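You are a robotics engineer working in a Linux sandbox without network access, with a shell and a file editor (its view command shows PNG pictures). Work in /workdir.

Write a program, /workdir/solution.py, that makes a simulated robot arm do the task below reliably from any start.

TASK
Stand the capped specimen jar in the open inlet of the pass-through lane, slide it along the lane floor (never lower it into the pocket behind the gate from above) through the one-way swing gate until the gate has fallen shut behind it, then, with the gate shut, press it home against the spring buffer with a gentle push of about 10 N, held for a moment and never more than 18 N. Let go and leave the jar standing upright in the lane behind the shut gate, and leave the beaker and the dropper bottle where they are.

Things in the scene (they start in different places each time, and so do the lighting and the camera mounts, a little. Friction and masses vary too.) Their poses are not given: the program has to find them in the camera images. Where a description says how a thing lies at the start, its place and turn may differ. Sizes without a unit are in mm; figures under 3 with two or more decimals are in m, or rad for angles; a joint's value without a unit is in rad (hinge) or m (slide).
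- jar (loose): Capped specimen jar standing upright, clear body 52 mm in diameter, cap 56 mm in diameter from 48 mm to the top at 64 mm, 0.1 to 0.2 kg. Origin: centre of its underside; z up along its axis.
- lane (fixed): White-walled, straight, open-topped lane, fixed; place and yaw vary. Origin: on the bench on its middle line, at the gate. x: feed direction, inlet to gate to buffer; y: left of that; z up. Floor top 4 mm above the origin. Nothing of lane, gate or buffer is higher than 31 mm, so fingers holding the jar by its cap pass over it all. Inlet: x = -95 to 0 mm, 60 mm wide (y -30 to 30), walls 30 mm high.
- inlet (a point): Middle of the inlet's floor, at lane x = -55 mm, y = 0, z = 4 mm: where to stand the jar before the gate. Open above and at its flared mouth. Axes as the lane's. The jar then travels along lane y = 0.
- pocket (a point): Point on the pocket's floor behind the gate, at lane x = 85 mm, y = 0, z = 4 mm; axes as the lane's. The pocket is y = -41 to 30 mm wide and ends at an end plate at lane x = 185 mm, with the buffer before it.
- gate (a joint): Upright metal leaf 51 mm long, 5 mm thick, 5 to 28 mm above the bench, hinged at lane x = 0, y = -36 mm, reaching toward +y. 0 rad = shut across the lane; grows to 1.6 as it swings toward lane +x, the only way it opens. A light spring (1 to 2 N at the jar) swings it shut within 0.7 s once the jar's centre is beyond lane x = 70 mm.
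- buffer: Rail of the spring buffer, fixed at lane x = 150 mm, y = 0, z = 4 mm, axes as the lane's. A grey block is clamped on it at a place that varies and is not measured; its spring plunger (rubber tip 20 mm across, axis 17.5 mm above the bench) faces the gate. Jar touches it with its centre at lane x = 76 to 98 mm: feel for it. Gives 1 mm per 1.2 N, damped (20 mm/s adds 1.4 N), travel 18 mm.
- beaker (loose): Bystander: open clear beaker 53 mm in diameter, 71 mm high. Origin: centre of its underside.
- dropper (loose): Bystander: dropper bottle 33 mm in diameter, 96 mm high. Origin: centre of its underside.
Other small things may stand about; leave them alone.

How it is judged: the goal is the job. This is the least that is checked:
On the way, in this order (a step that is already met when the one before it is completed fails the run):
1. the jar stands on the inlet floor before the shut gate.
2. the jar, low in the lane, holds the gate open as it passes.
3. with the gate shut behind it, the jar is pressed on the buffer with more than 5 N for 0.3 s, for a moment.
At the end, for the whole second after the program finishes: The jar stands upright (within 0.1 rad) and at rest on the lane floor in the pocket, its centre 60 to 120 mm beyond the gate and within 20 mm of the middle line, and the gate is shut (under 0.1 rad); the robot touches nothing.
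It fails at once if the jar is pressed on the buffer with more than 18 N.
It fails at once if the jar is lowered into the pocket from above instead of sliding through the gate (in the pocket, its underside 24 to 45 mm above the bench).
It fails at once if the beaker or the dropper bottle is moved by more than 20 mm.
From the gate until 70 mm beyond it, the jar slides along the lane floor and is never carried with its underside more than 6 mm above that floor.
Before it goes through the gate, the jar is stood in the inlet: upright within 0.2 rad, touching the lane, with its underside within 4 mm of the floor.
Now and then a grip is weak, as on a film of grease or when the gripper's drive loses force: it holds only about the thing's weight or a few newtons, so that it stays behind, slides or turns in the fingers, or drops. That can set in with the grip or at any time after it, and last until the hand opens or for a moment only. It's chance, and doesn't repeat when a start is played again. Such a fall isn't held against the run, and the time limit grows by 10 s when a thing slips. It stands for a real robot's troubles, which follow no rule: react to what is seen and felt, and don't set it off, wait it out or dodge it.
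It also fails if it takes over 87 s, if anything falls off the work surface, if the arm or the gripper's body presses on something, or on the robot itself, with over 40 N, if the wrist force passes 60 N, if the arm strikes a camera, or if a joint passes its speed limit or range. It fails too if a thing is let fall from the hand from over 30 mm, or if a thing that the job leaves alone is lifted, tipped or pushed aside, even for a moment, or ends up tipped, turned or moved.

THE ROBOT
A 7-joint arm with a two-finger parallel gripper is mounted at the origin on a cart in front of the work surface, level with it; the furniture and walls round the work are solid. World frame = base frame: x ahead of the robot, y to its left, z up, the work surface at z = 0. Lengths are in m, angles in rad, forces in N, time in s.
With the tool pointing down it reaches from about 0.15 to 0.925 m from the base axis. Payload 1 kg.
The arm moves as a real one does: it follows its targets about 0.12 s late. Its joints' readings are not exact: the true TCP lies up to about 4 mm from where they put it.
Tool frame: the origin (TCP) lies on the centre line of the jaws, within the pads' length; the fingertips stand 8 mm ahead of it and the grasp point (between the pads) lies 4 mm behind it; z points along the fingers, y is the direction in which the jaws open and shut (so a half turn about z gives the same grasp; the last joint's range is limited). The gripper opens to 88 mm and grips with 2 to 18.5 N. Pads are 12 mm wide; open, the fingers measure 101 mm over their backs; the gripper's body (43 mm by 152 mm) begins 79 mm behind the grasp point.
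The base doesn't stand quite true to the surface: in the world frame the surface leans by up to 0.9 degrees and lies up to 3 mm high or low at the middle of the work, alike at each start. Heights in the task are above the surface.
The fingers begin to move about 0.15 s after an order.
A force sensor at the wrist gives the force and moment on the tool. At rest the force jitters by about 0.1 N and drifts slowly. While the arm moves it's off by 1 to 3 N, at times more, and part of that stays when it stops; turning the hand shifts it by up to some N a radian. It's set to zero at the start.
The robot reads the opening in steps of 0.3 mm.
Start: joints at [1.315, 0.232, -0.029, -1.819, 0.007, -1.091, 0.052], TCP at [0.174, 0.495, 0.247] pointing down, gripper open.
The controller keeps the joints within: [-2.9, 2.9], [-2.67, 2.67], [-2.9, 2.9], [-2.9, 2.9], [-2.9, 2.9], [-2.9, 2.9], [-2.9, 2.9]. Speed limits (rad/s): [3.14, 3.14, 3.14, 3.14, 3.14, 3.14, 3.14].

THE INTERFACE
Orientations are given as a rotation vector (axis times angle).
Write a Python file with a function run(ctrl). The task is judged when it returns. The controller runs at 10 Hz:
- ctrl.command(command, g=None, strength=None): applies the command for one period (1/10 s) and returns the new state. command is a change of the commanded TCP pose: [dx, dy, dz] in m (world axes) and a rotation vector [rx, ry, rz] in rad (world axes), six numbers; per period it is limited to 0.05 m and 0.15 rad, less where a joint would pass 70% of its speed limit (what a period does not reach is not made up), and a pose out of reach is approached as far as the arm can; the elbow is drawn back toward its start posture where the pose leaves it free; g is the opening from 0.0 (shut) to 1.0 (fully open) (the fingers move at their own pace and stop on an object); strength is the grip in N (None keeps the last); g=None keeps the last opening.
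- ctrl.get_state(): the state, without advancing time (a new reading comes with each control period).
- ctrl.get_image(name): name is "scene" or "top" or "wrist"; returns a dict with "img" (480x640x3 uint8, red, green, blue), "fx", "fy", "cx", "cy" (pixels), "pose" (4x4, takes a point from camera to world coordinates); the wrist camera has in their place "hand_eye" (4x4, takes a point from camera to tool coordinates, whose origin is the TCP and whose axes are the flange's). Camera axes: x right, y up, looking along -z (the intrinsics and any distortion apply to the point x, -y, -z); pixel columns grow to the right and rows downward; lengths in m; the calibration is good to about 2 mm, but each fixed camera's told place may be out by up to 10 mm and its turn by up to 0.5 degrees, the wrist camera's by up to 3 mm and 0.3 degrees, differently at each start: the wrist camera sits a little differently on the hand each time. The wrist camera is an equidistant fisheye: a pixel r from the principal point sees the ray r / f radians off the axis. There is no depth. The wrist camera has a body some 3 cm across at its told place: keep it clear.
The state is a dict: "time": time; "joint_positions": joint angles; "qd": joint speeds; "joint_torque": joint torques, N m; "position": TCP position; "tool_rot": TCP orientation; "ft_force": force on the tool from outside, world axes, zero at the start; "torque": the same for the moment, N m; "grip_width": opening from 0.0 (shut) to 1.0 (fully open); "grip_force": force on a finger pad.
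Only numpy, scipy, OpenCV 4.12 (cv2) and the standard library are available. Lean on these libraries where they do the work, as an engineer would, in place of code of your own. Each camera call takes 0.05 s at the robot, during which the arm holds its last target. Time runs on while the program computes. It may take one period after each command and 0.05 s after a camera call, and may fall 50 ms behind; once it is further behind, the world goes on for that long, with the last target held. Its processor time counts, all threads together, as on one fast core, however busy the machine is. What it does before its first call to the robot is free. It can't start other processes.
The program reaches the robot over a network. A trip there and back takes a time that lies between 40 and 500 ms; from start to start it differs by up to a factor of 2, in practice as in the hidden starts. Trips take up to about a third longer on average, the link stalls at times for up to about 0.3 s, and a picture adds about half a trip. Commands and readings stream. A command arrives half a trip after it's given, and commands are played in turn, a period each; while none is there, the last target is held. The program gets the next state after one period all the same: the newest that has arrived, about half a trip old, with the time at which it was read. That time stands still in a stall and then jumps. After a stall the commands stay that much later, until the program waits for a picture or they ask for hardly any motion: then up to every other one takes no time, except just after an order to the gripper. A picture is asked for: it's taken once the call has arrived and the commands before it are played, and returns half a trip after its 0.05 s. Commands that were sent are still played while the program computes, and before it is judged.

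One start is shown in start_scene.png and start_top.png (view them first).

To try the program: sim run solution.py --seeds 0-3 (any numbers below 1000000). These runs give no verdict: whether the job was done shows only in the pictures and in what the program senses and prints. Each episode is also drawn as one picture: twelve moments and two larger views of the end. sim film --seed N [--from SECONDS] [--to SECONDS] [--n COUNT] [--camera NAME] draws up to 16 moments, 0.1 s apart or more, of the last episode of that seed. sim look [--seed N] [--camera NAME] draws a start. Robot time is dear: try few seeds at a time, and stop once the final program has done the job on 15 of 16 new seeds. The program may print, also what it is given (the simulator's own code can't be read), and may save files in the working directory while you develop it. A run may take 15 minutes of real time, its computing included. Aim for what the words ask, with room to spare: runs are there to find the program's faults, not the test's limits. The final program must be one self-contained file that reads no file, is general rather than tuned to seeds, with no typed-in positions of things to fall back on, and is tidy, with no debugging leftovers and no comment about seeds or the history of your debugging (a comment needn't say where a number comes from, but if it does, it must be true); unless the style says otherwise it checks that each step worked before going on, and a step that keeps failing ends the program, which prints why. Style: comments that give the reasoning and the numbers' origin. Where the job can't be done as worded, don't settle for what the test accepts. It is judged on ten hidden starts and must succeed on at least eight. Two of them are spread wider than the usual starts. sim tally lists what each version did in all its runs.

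View /workdir/start_scene.png

View /workdir/start_top.png

```bash
cd /workdir; ls -la; sim --help; sim run --help; sim look --help; sim film --help; nproc; python3 -V
```

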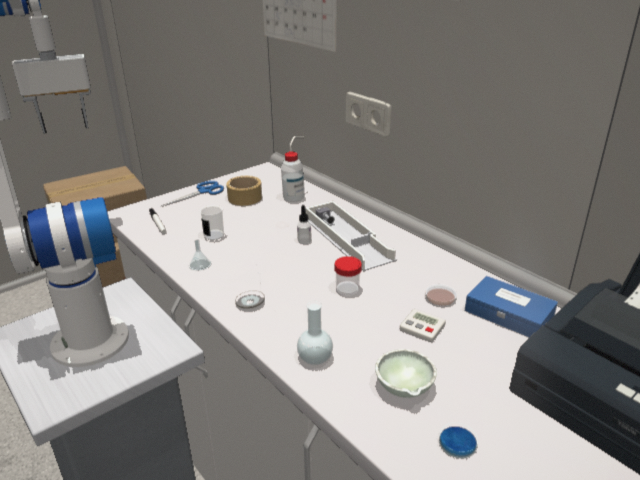

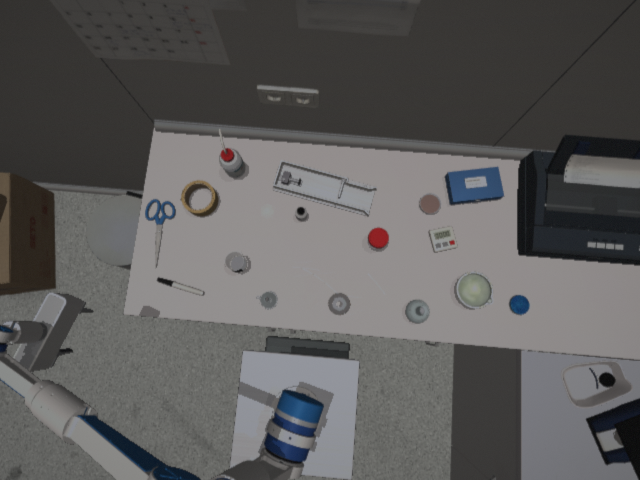

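```text
total 760
drwxr-xr-x  3 agent agent   4096 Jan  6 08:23 .
drwxr-xr-x 23 root  root    4096 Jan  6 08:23 ..
drwxr-xr-x  2 agent agent   4096 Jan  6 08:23 pics
-rw-r--r--  1 agent agent 411047 Jan  1  1970 start_scene.png
-rw-r--r--  1 agent agent 351799 Jan  1  1970 start_top.png
usage: sim [-h] {run,look,film,tally} ...

positional arguments:
  {run,look,film,tally}

options:
  -h, --help            show this help message and exit
usage: sim run [-h] [--seeds SEEDS] [--film] program

positional arguments:
  program

options:
  -h, --help     show this help message and exit
  --seeds SEEDS
  --film
usage: sim look [-h] [--seed SEED] [--camera CAMERA]

options:
  -h, --help       show this help message and exit
  --seed SEED
  --camera CAMERA
usage: sim film [-h] [--seed SEED] [--from START] [--to STOP] [--n N]
                [--camera CAMERA]

options:
  -h, --help       show this help message and exit
  --seed SEED
  --from START
  --to STOP
  --n N
  --camera CAMERA
4
Python 3.13.15
```

```bash
cd /workdir; for s in 0 1 2 3 4 5; do sim look --seed $s --camera top; done; sim look --seed 0 --camera wrist; sim look --seed 1; ls -la pics
```

```text
picture: /workdir/pics/look_1.png
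picture: /workdir/pics/look_2.png
picture: /workdir/pics/look_3.png
picture: /workdir/pics/look_4.png
picture: /workdir/pics/look_5.png
picture: /workdir/pics/look_6.png
picture: /workdir/pics/look_7.png
picture: /workdir/pics/look_8.png
total 2900
drwxr-xr-x 2 agent agent   4096 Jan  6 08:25 .
drwxr-xr-x 3 agent agent   4096 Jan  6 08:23 ..
-rw-r--r-- 1 agent agent 339017 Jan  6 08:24 look_1.png
-rw-r--r-- 1 agent agent 346178 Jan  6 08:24 look_2.png
-rw-r--r-- 1 agent agent 351584 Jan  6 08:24 look_3.png
-rw-r--r-- 1 agent agent 343483 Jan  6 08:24 look_4.png
-rw-r--r-- 1 agent agent 348087 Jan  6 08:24 look_5.png
-rw-r--r-- 1 agent agent 352562 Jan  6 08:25 look_6.png
-rw-r--r-- 1 agent agent 457955 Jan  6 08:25 look_7.png
-rw-r--r-- 1 agent agent 412255 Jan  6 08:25 look_8.png
```

```bash
cd /workdir; python3 -c "
import cv2,numpy as np
im=[cv2.imread(f'pics/look_{i}.png') for i in range(1,7)]
print(im[0].shape)
im=[cv2.resize(i[100:370,110:560],None,fx=1.7,fy=1.7,interpolation=cv2.INTER_CUBIC) for i in im]
cv2.imwrite('m.png',np.vstack([np.hstack(im[i:i+2]) for i in (0,2,4)]))"
```

View /workdir/m.png

View /workdir/pics/look_7.png

```text
(480, 640, 3)
```

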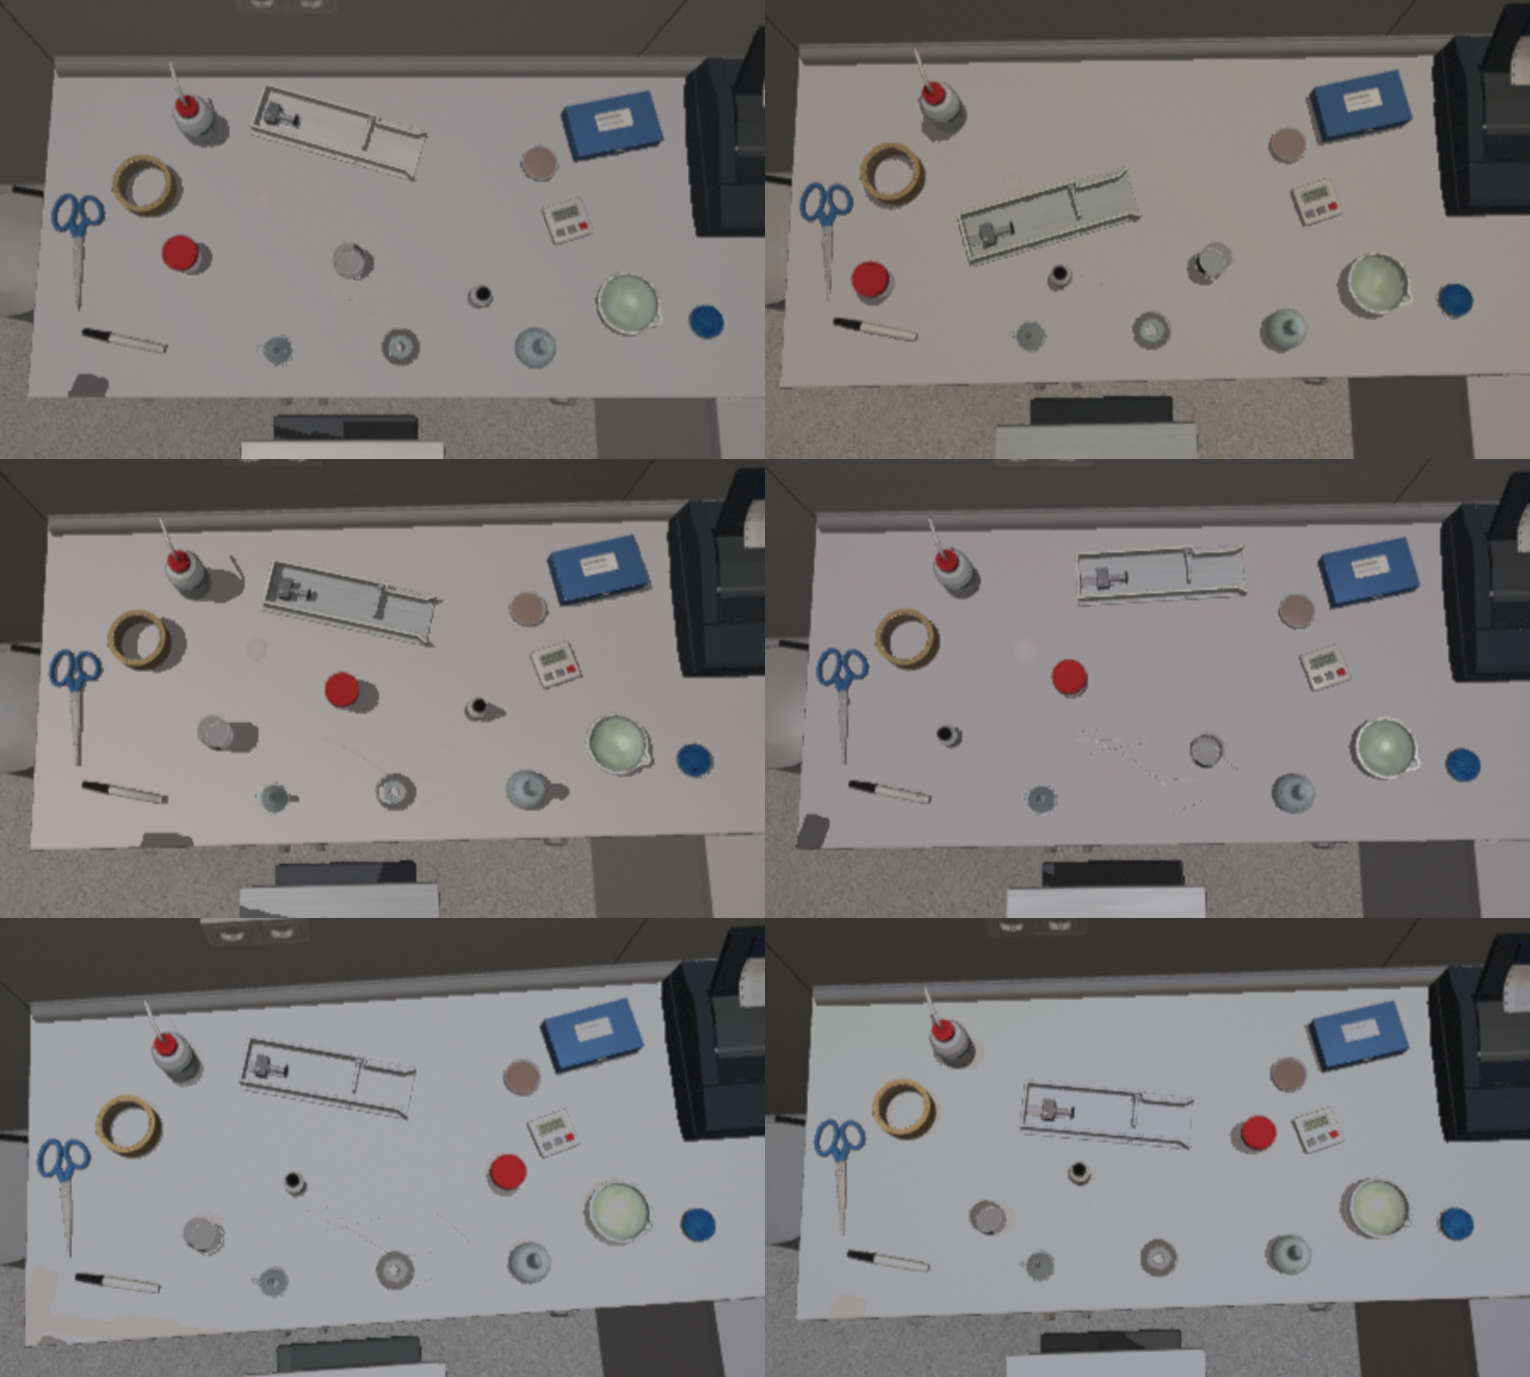

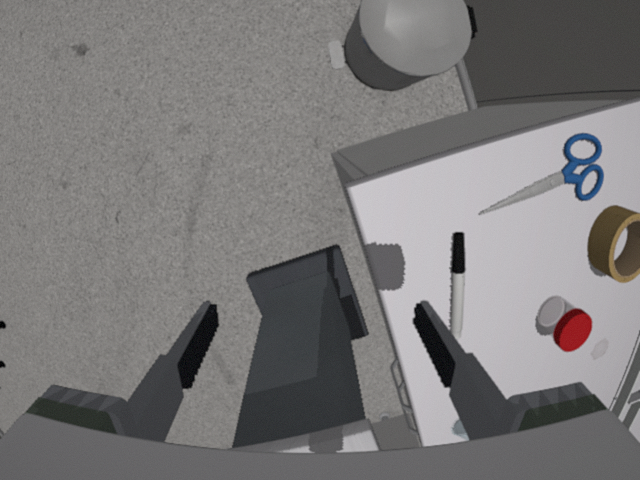

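```bash
cd /workdir; mkdir -p d; cat > p0.py <<'E'
import numpy as np, pickle, time
def run(ctrl):
    np.set_printoptions(precision=4,suppress=True,linewidth=150)
    s=ctrl.get_state(); print(s)
    out={'s':s}
    for n in ('top','scene','wrist'):
        im=ctrl.get_image(n); out[n]=im
        print(n,{k:v for k,v in im.items() if k!='img'}, ctrl.get_state()['time'])
    pickle.dump(out,open('d/p0_%d.pkl'%int(time.time()),'wb'))
E
time sim run p0.py --seeds 0; ls d
```

```text
seed 0: ran (2.69 s)
  peaks (forces smoothed over 0.04 s; joint_speed as a share of its limit): {'wrist_N': 0.01, 'joint_speed': 0.0}
  printed:
    {'time': 0.0, 'joint_positions': array([ 1.3155,  0.2315, -0.0286, -1.8203,  0.0076, -1.0907,  0.0521]), 'qd': array([-0.0012, -0.0007, -0.0011,  0.0003,  0.0001,  0.0018,  0.0006]), 'joint_torque': array([ -0.0773, -13.2616,  -0.4002,   5.8026,  -0.2291,   0.0162,   0.0276]), 'position': array([0.1743, 0.4948, 0.2461]), 'tool_rot': array([ 2.5638,  1.815 , -0.0012]), 'ft_force': array([0., 0., 0.]), 'torque': array([-0.0033, -0.0021, -0.005 ]), 'grip_force': 0.0, 'grip_width': 1.0014185201997277}
    top {'fx': 480.92843685472036, 'fy': 480.92843685472036, 'cx': 316.5286571288595, 'cy': 225.27083316769583, 'pose': array([[-0.0071,  0.978 , -0.2085,  0.2358],
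           [-1.    , -0.0082, -0.0046, -0.0216],
           [-0.0062,  0.2084,  0.978 ,  1.3294],
           [ 0.    ,  0.    ,  0.    ,  1.    ]])} 0.325
    scene {'fx': 572.5380134277998, 'fy': 572.5380134277998, 'cx': 312.3794061922555, 'cy': 240.87599389522376, 'pose': array([[ 0.7777,  0.3373, -0.5304, -0.2025],
           [-0.6274,  0.3643, -0.6882, -0.9352],
           [-0.0389,  0.868 ,  0.495 ,  0.6848],
           [ 0.    ,  0.    ,  0.    ,  1.    ]])} 0.775
    wrist {'fx': 371.64829954431775, 'fy': 371.64829954431775, 'cx': 314.03502083546726, 'cy': 239.74530566832567, 'hand_eye': array([[-0.0005,  0.9585,  0.2851,  0.0762],
           [ 1.    ,  0.0005,  0.0002,  0.0006],
           [ 0.    ,  0.2851, -0.9585, -0.1396],
           [ 0.    ,  0.    ,  0.    ,  1.    ]])} 1.2417
1 run
p0_1799223926.pkl

real	0m6.438s
user	0m0.052s
sys	0m0.004s
```

```bash
cd /workdir; cat > r.py <<'E'
import pickle,glob,cv2,numpy as np
o=pickle.load(open(sorted(glob.glob('d/p0*'))[0],'rb'))
def rect(c,z,res=0.001):
    xs=np.arange(0.9,0.1,-res); ys=np.arange(0.7,-0.7,-res)
    X,Y=np.meshgrid(xs,ys,indexing='ij'); P=np.stack([X,Y,X*0+z],-1)
    T=c['pose']; q=(P-T[:3,3])@T[:3,:3]
    u=c['cx']+c['fx']*q[...,0]/-q[...,2]; v=c['cy']+c['fy']*q[...,1]/q[...,2]
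    im=cv2.remap(c['img'],u.astype('f4'),v.astype('f4'),cv2.INTER_CUBIC)[...,::-1].copy()
    for x in range(0,800,100): cv2.line(im,(0,x),(12,x),(0,255,0)); cv2.putText(im,'%.1f'%(0.9-x/1000),(14,x+4),0,.4,(0,255,0))
    for x in range(0,1400,100): cv2.line(im,(x,0),(x,12),(0,255,0)); cv2.putText(im,'%.1f'%(0.7-x/1000),(x,24),0,.4,(0,255,0))
    return im
cv2.imwrite('m.png',np.vstack([rect(o['top'],0),rect(o['scene'],0)]))
E
python3 r.py
```

View /workdir/m.png

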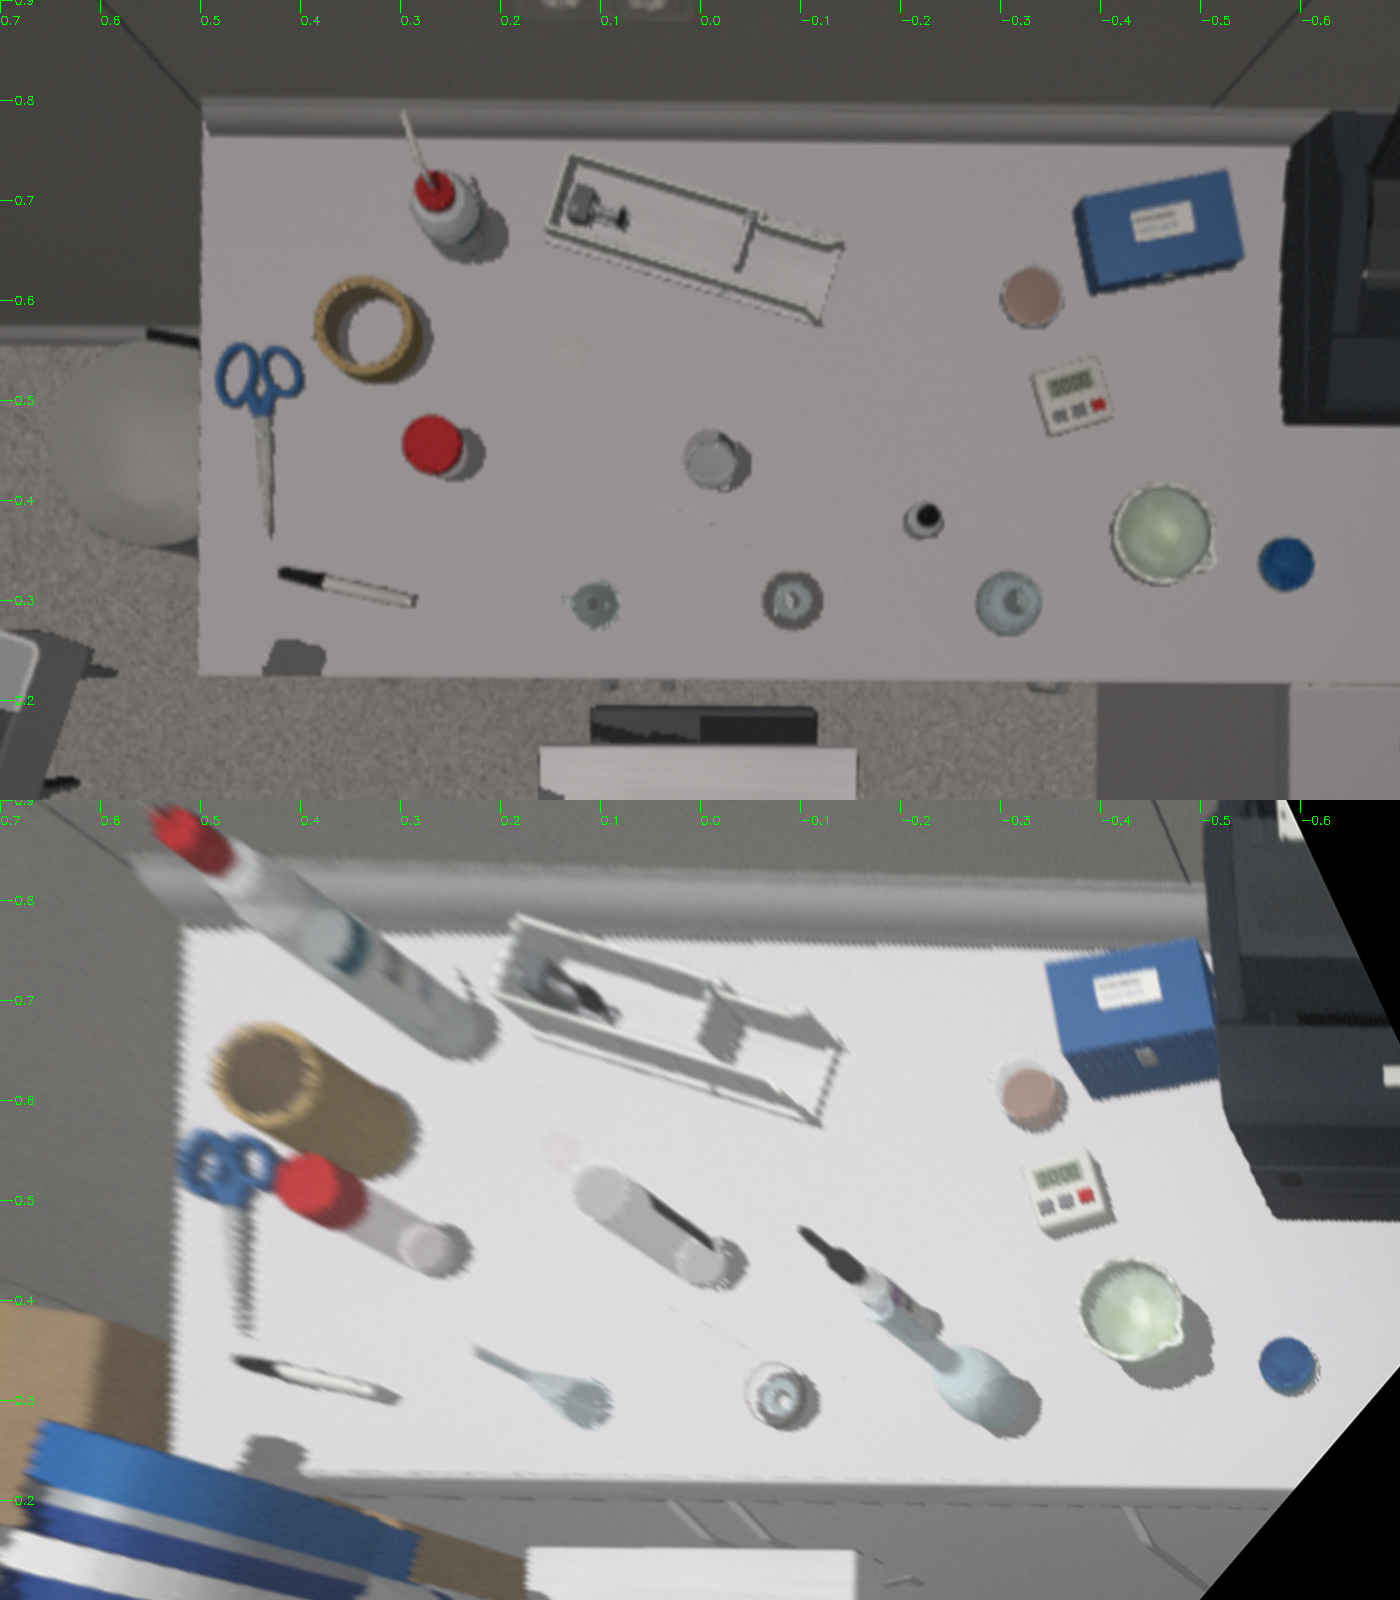

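```bash
cd /workdir; cat > p1.py <<'E'
import numpy as np, pickle, time
from scipy.spatial.transform import Rotation as Rot
def hand(yaw,t=0.26):
    o=np.array([np.cos(yaw),np.sin(yaw),0]); Z=np.array([0,0,1.])
    z=-np.cos(t)*Z+np.sin(t)*o; x=np.cos(t)*o+np.sin(t)*Z
    return Rot.from_matrix(np.stack([x,np.cross(z,x),z],1))
def run(ctrl):
    np.set_printoptions(precision=4,suppress=True,linewidth=150)
    s=ctrl.get_state(); out={'top':ctrl.get_image('top'),'w':[], 'log':[]}
    cur=[s['position'].copy(),Rot.from_rotvec(s['tool_rot'])]
    def go(p,R,v=0.25,g=None):
        d=np.array(p)-cur[0]; r=(R*cur[1].inv()).as_rotvec()
        n=int(max(np.linalg.norm(d)/v*15,np.linalg.norm(r)/0.08*1.5,4))
        u=np.linspace(0,1,n+1); u=np.diff(3*u*u-2*u**3)
        for k in u: out['log'].append(ctrl.command(np.r_[d*k,r*k],g=g))
        for k in range(5): out['log'].append(ctrl.command(np.zeros(6)))
        cur[:]=[np.array(p),R]
        im=ctrl.get_image('wrist'); s=ctrl.get_state(); out['w'].append((im,s))
        print(s['time'],s['position']-p,(Rot.from_rotvec(s['tool_rot'])*R.inv()).as_rotvec(),s['joint_positions'],s['ft_force'])
    y=np.radians(72-90)
    go([0.41,0.254,0.2],hand(0))
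    go([0.41,0.254,0.12],hand(0))
    go([0.41,0.254,0.2],hand(0))
    go([0.62,0.0,0.2],hand(y))
    go([0.63,0.0,0.11],hand(y))
    go([0.61,-0.06,0.08],hand(y))
    go([0.66,0.06,0.08],hand(y))
    out['scene']=ctrl.get_image('scene')
    pickle.dump(out,open('d/p1.pkl','wb'))
E
sim run p1.py --seeds 0; python3 -c "
import pickle,cv2,numpy as np
o=pickle.load(open('d/p1.pkl','rb'))
im=[w[0]['img'][...,::-1] for w in o['w']]
im=[im[1],im[3],im[4],im[5],im[6],o['scene']['img'][...,::-1]]
cv2.imwrite('m.png',np.vstack([np.hstack(im[i:i+2]) for i in (0,2,4)]))"
```

View /workdir/m.png

```text
seed 0: ran (15.6 s)
  peaks (forces smoothed over 0.04 s; joint_speed as a share of its limit): {'wrist_N': 0.71, 'joint_speed': 0.21}
  printed:
    3.6083 [0.0003 0.0005 0.0003] [ 0.0001 -0.0011  0.0001] [ 1.0119  0.1605 -0.3196 -2.0869 -0.1801 -0.7094  0.8267] [ 0.8318 -0.9073  0.1379]
    4.9667 [0.0002 0.0004 0.0002] [-0.0004 -0.0006  0.    ] [ 0.965   0.2867 -0.2827 -2.1714 -0.1846 -0.5015  0.8545] [ 1.0504 -1.002   0.4417]
    6.3083 [0.0002 0.0004 0.0002] [-0.0004 -0.0006  0.0002] [ 0.9489  0.1482 -0.2508 -2.0962 -0.2017 -0.7121  0.8445] [ 0.91   -1.0389  0.0926]
    9.1917 [0.0005 0.0006 0.0005] [-0.0003 -0.0009  0.0003] [ 0.2756  0.3699 -0.2249 -1.7986 -0.0258 -0.7397  0.406 ] [ 0.8601 -1.6547  0.3763]
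    10.6583 [0.0002 0.0004 0.    ] [-0.0005 -0.0002  0.    ] [ 0.2292  0.49   -0.1736 -1.8581 -0.0363 -0.5597  0.4281] [ 1.2702 -1.5916  0.4528]
    12.0417 [0.0003 0.0007 0.0005] [-0.0003 -0.0009  0.0006] [ 0.0941  0.4986 -0.1345 -1.9269 -0.0255 -0.4701  0.3187] [ 1.0941 -1.4426  0.3464]
    13.7083 [ 0.0001 -0.0001 -0.0003] [-0.0012  0.0003 -0.0006] [ 0.3019  0.5789 -0.1513 -1.7929 -0.0805 -0.548   0.563 ] [ 0.8509 -1.5239  0.3415]
seed 0 drawn, picture: /workdir/pics/film_2_0.png
1 run
```

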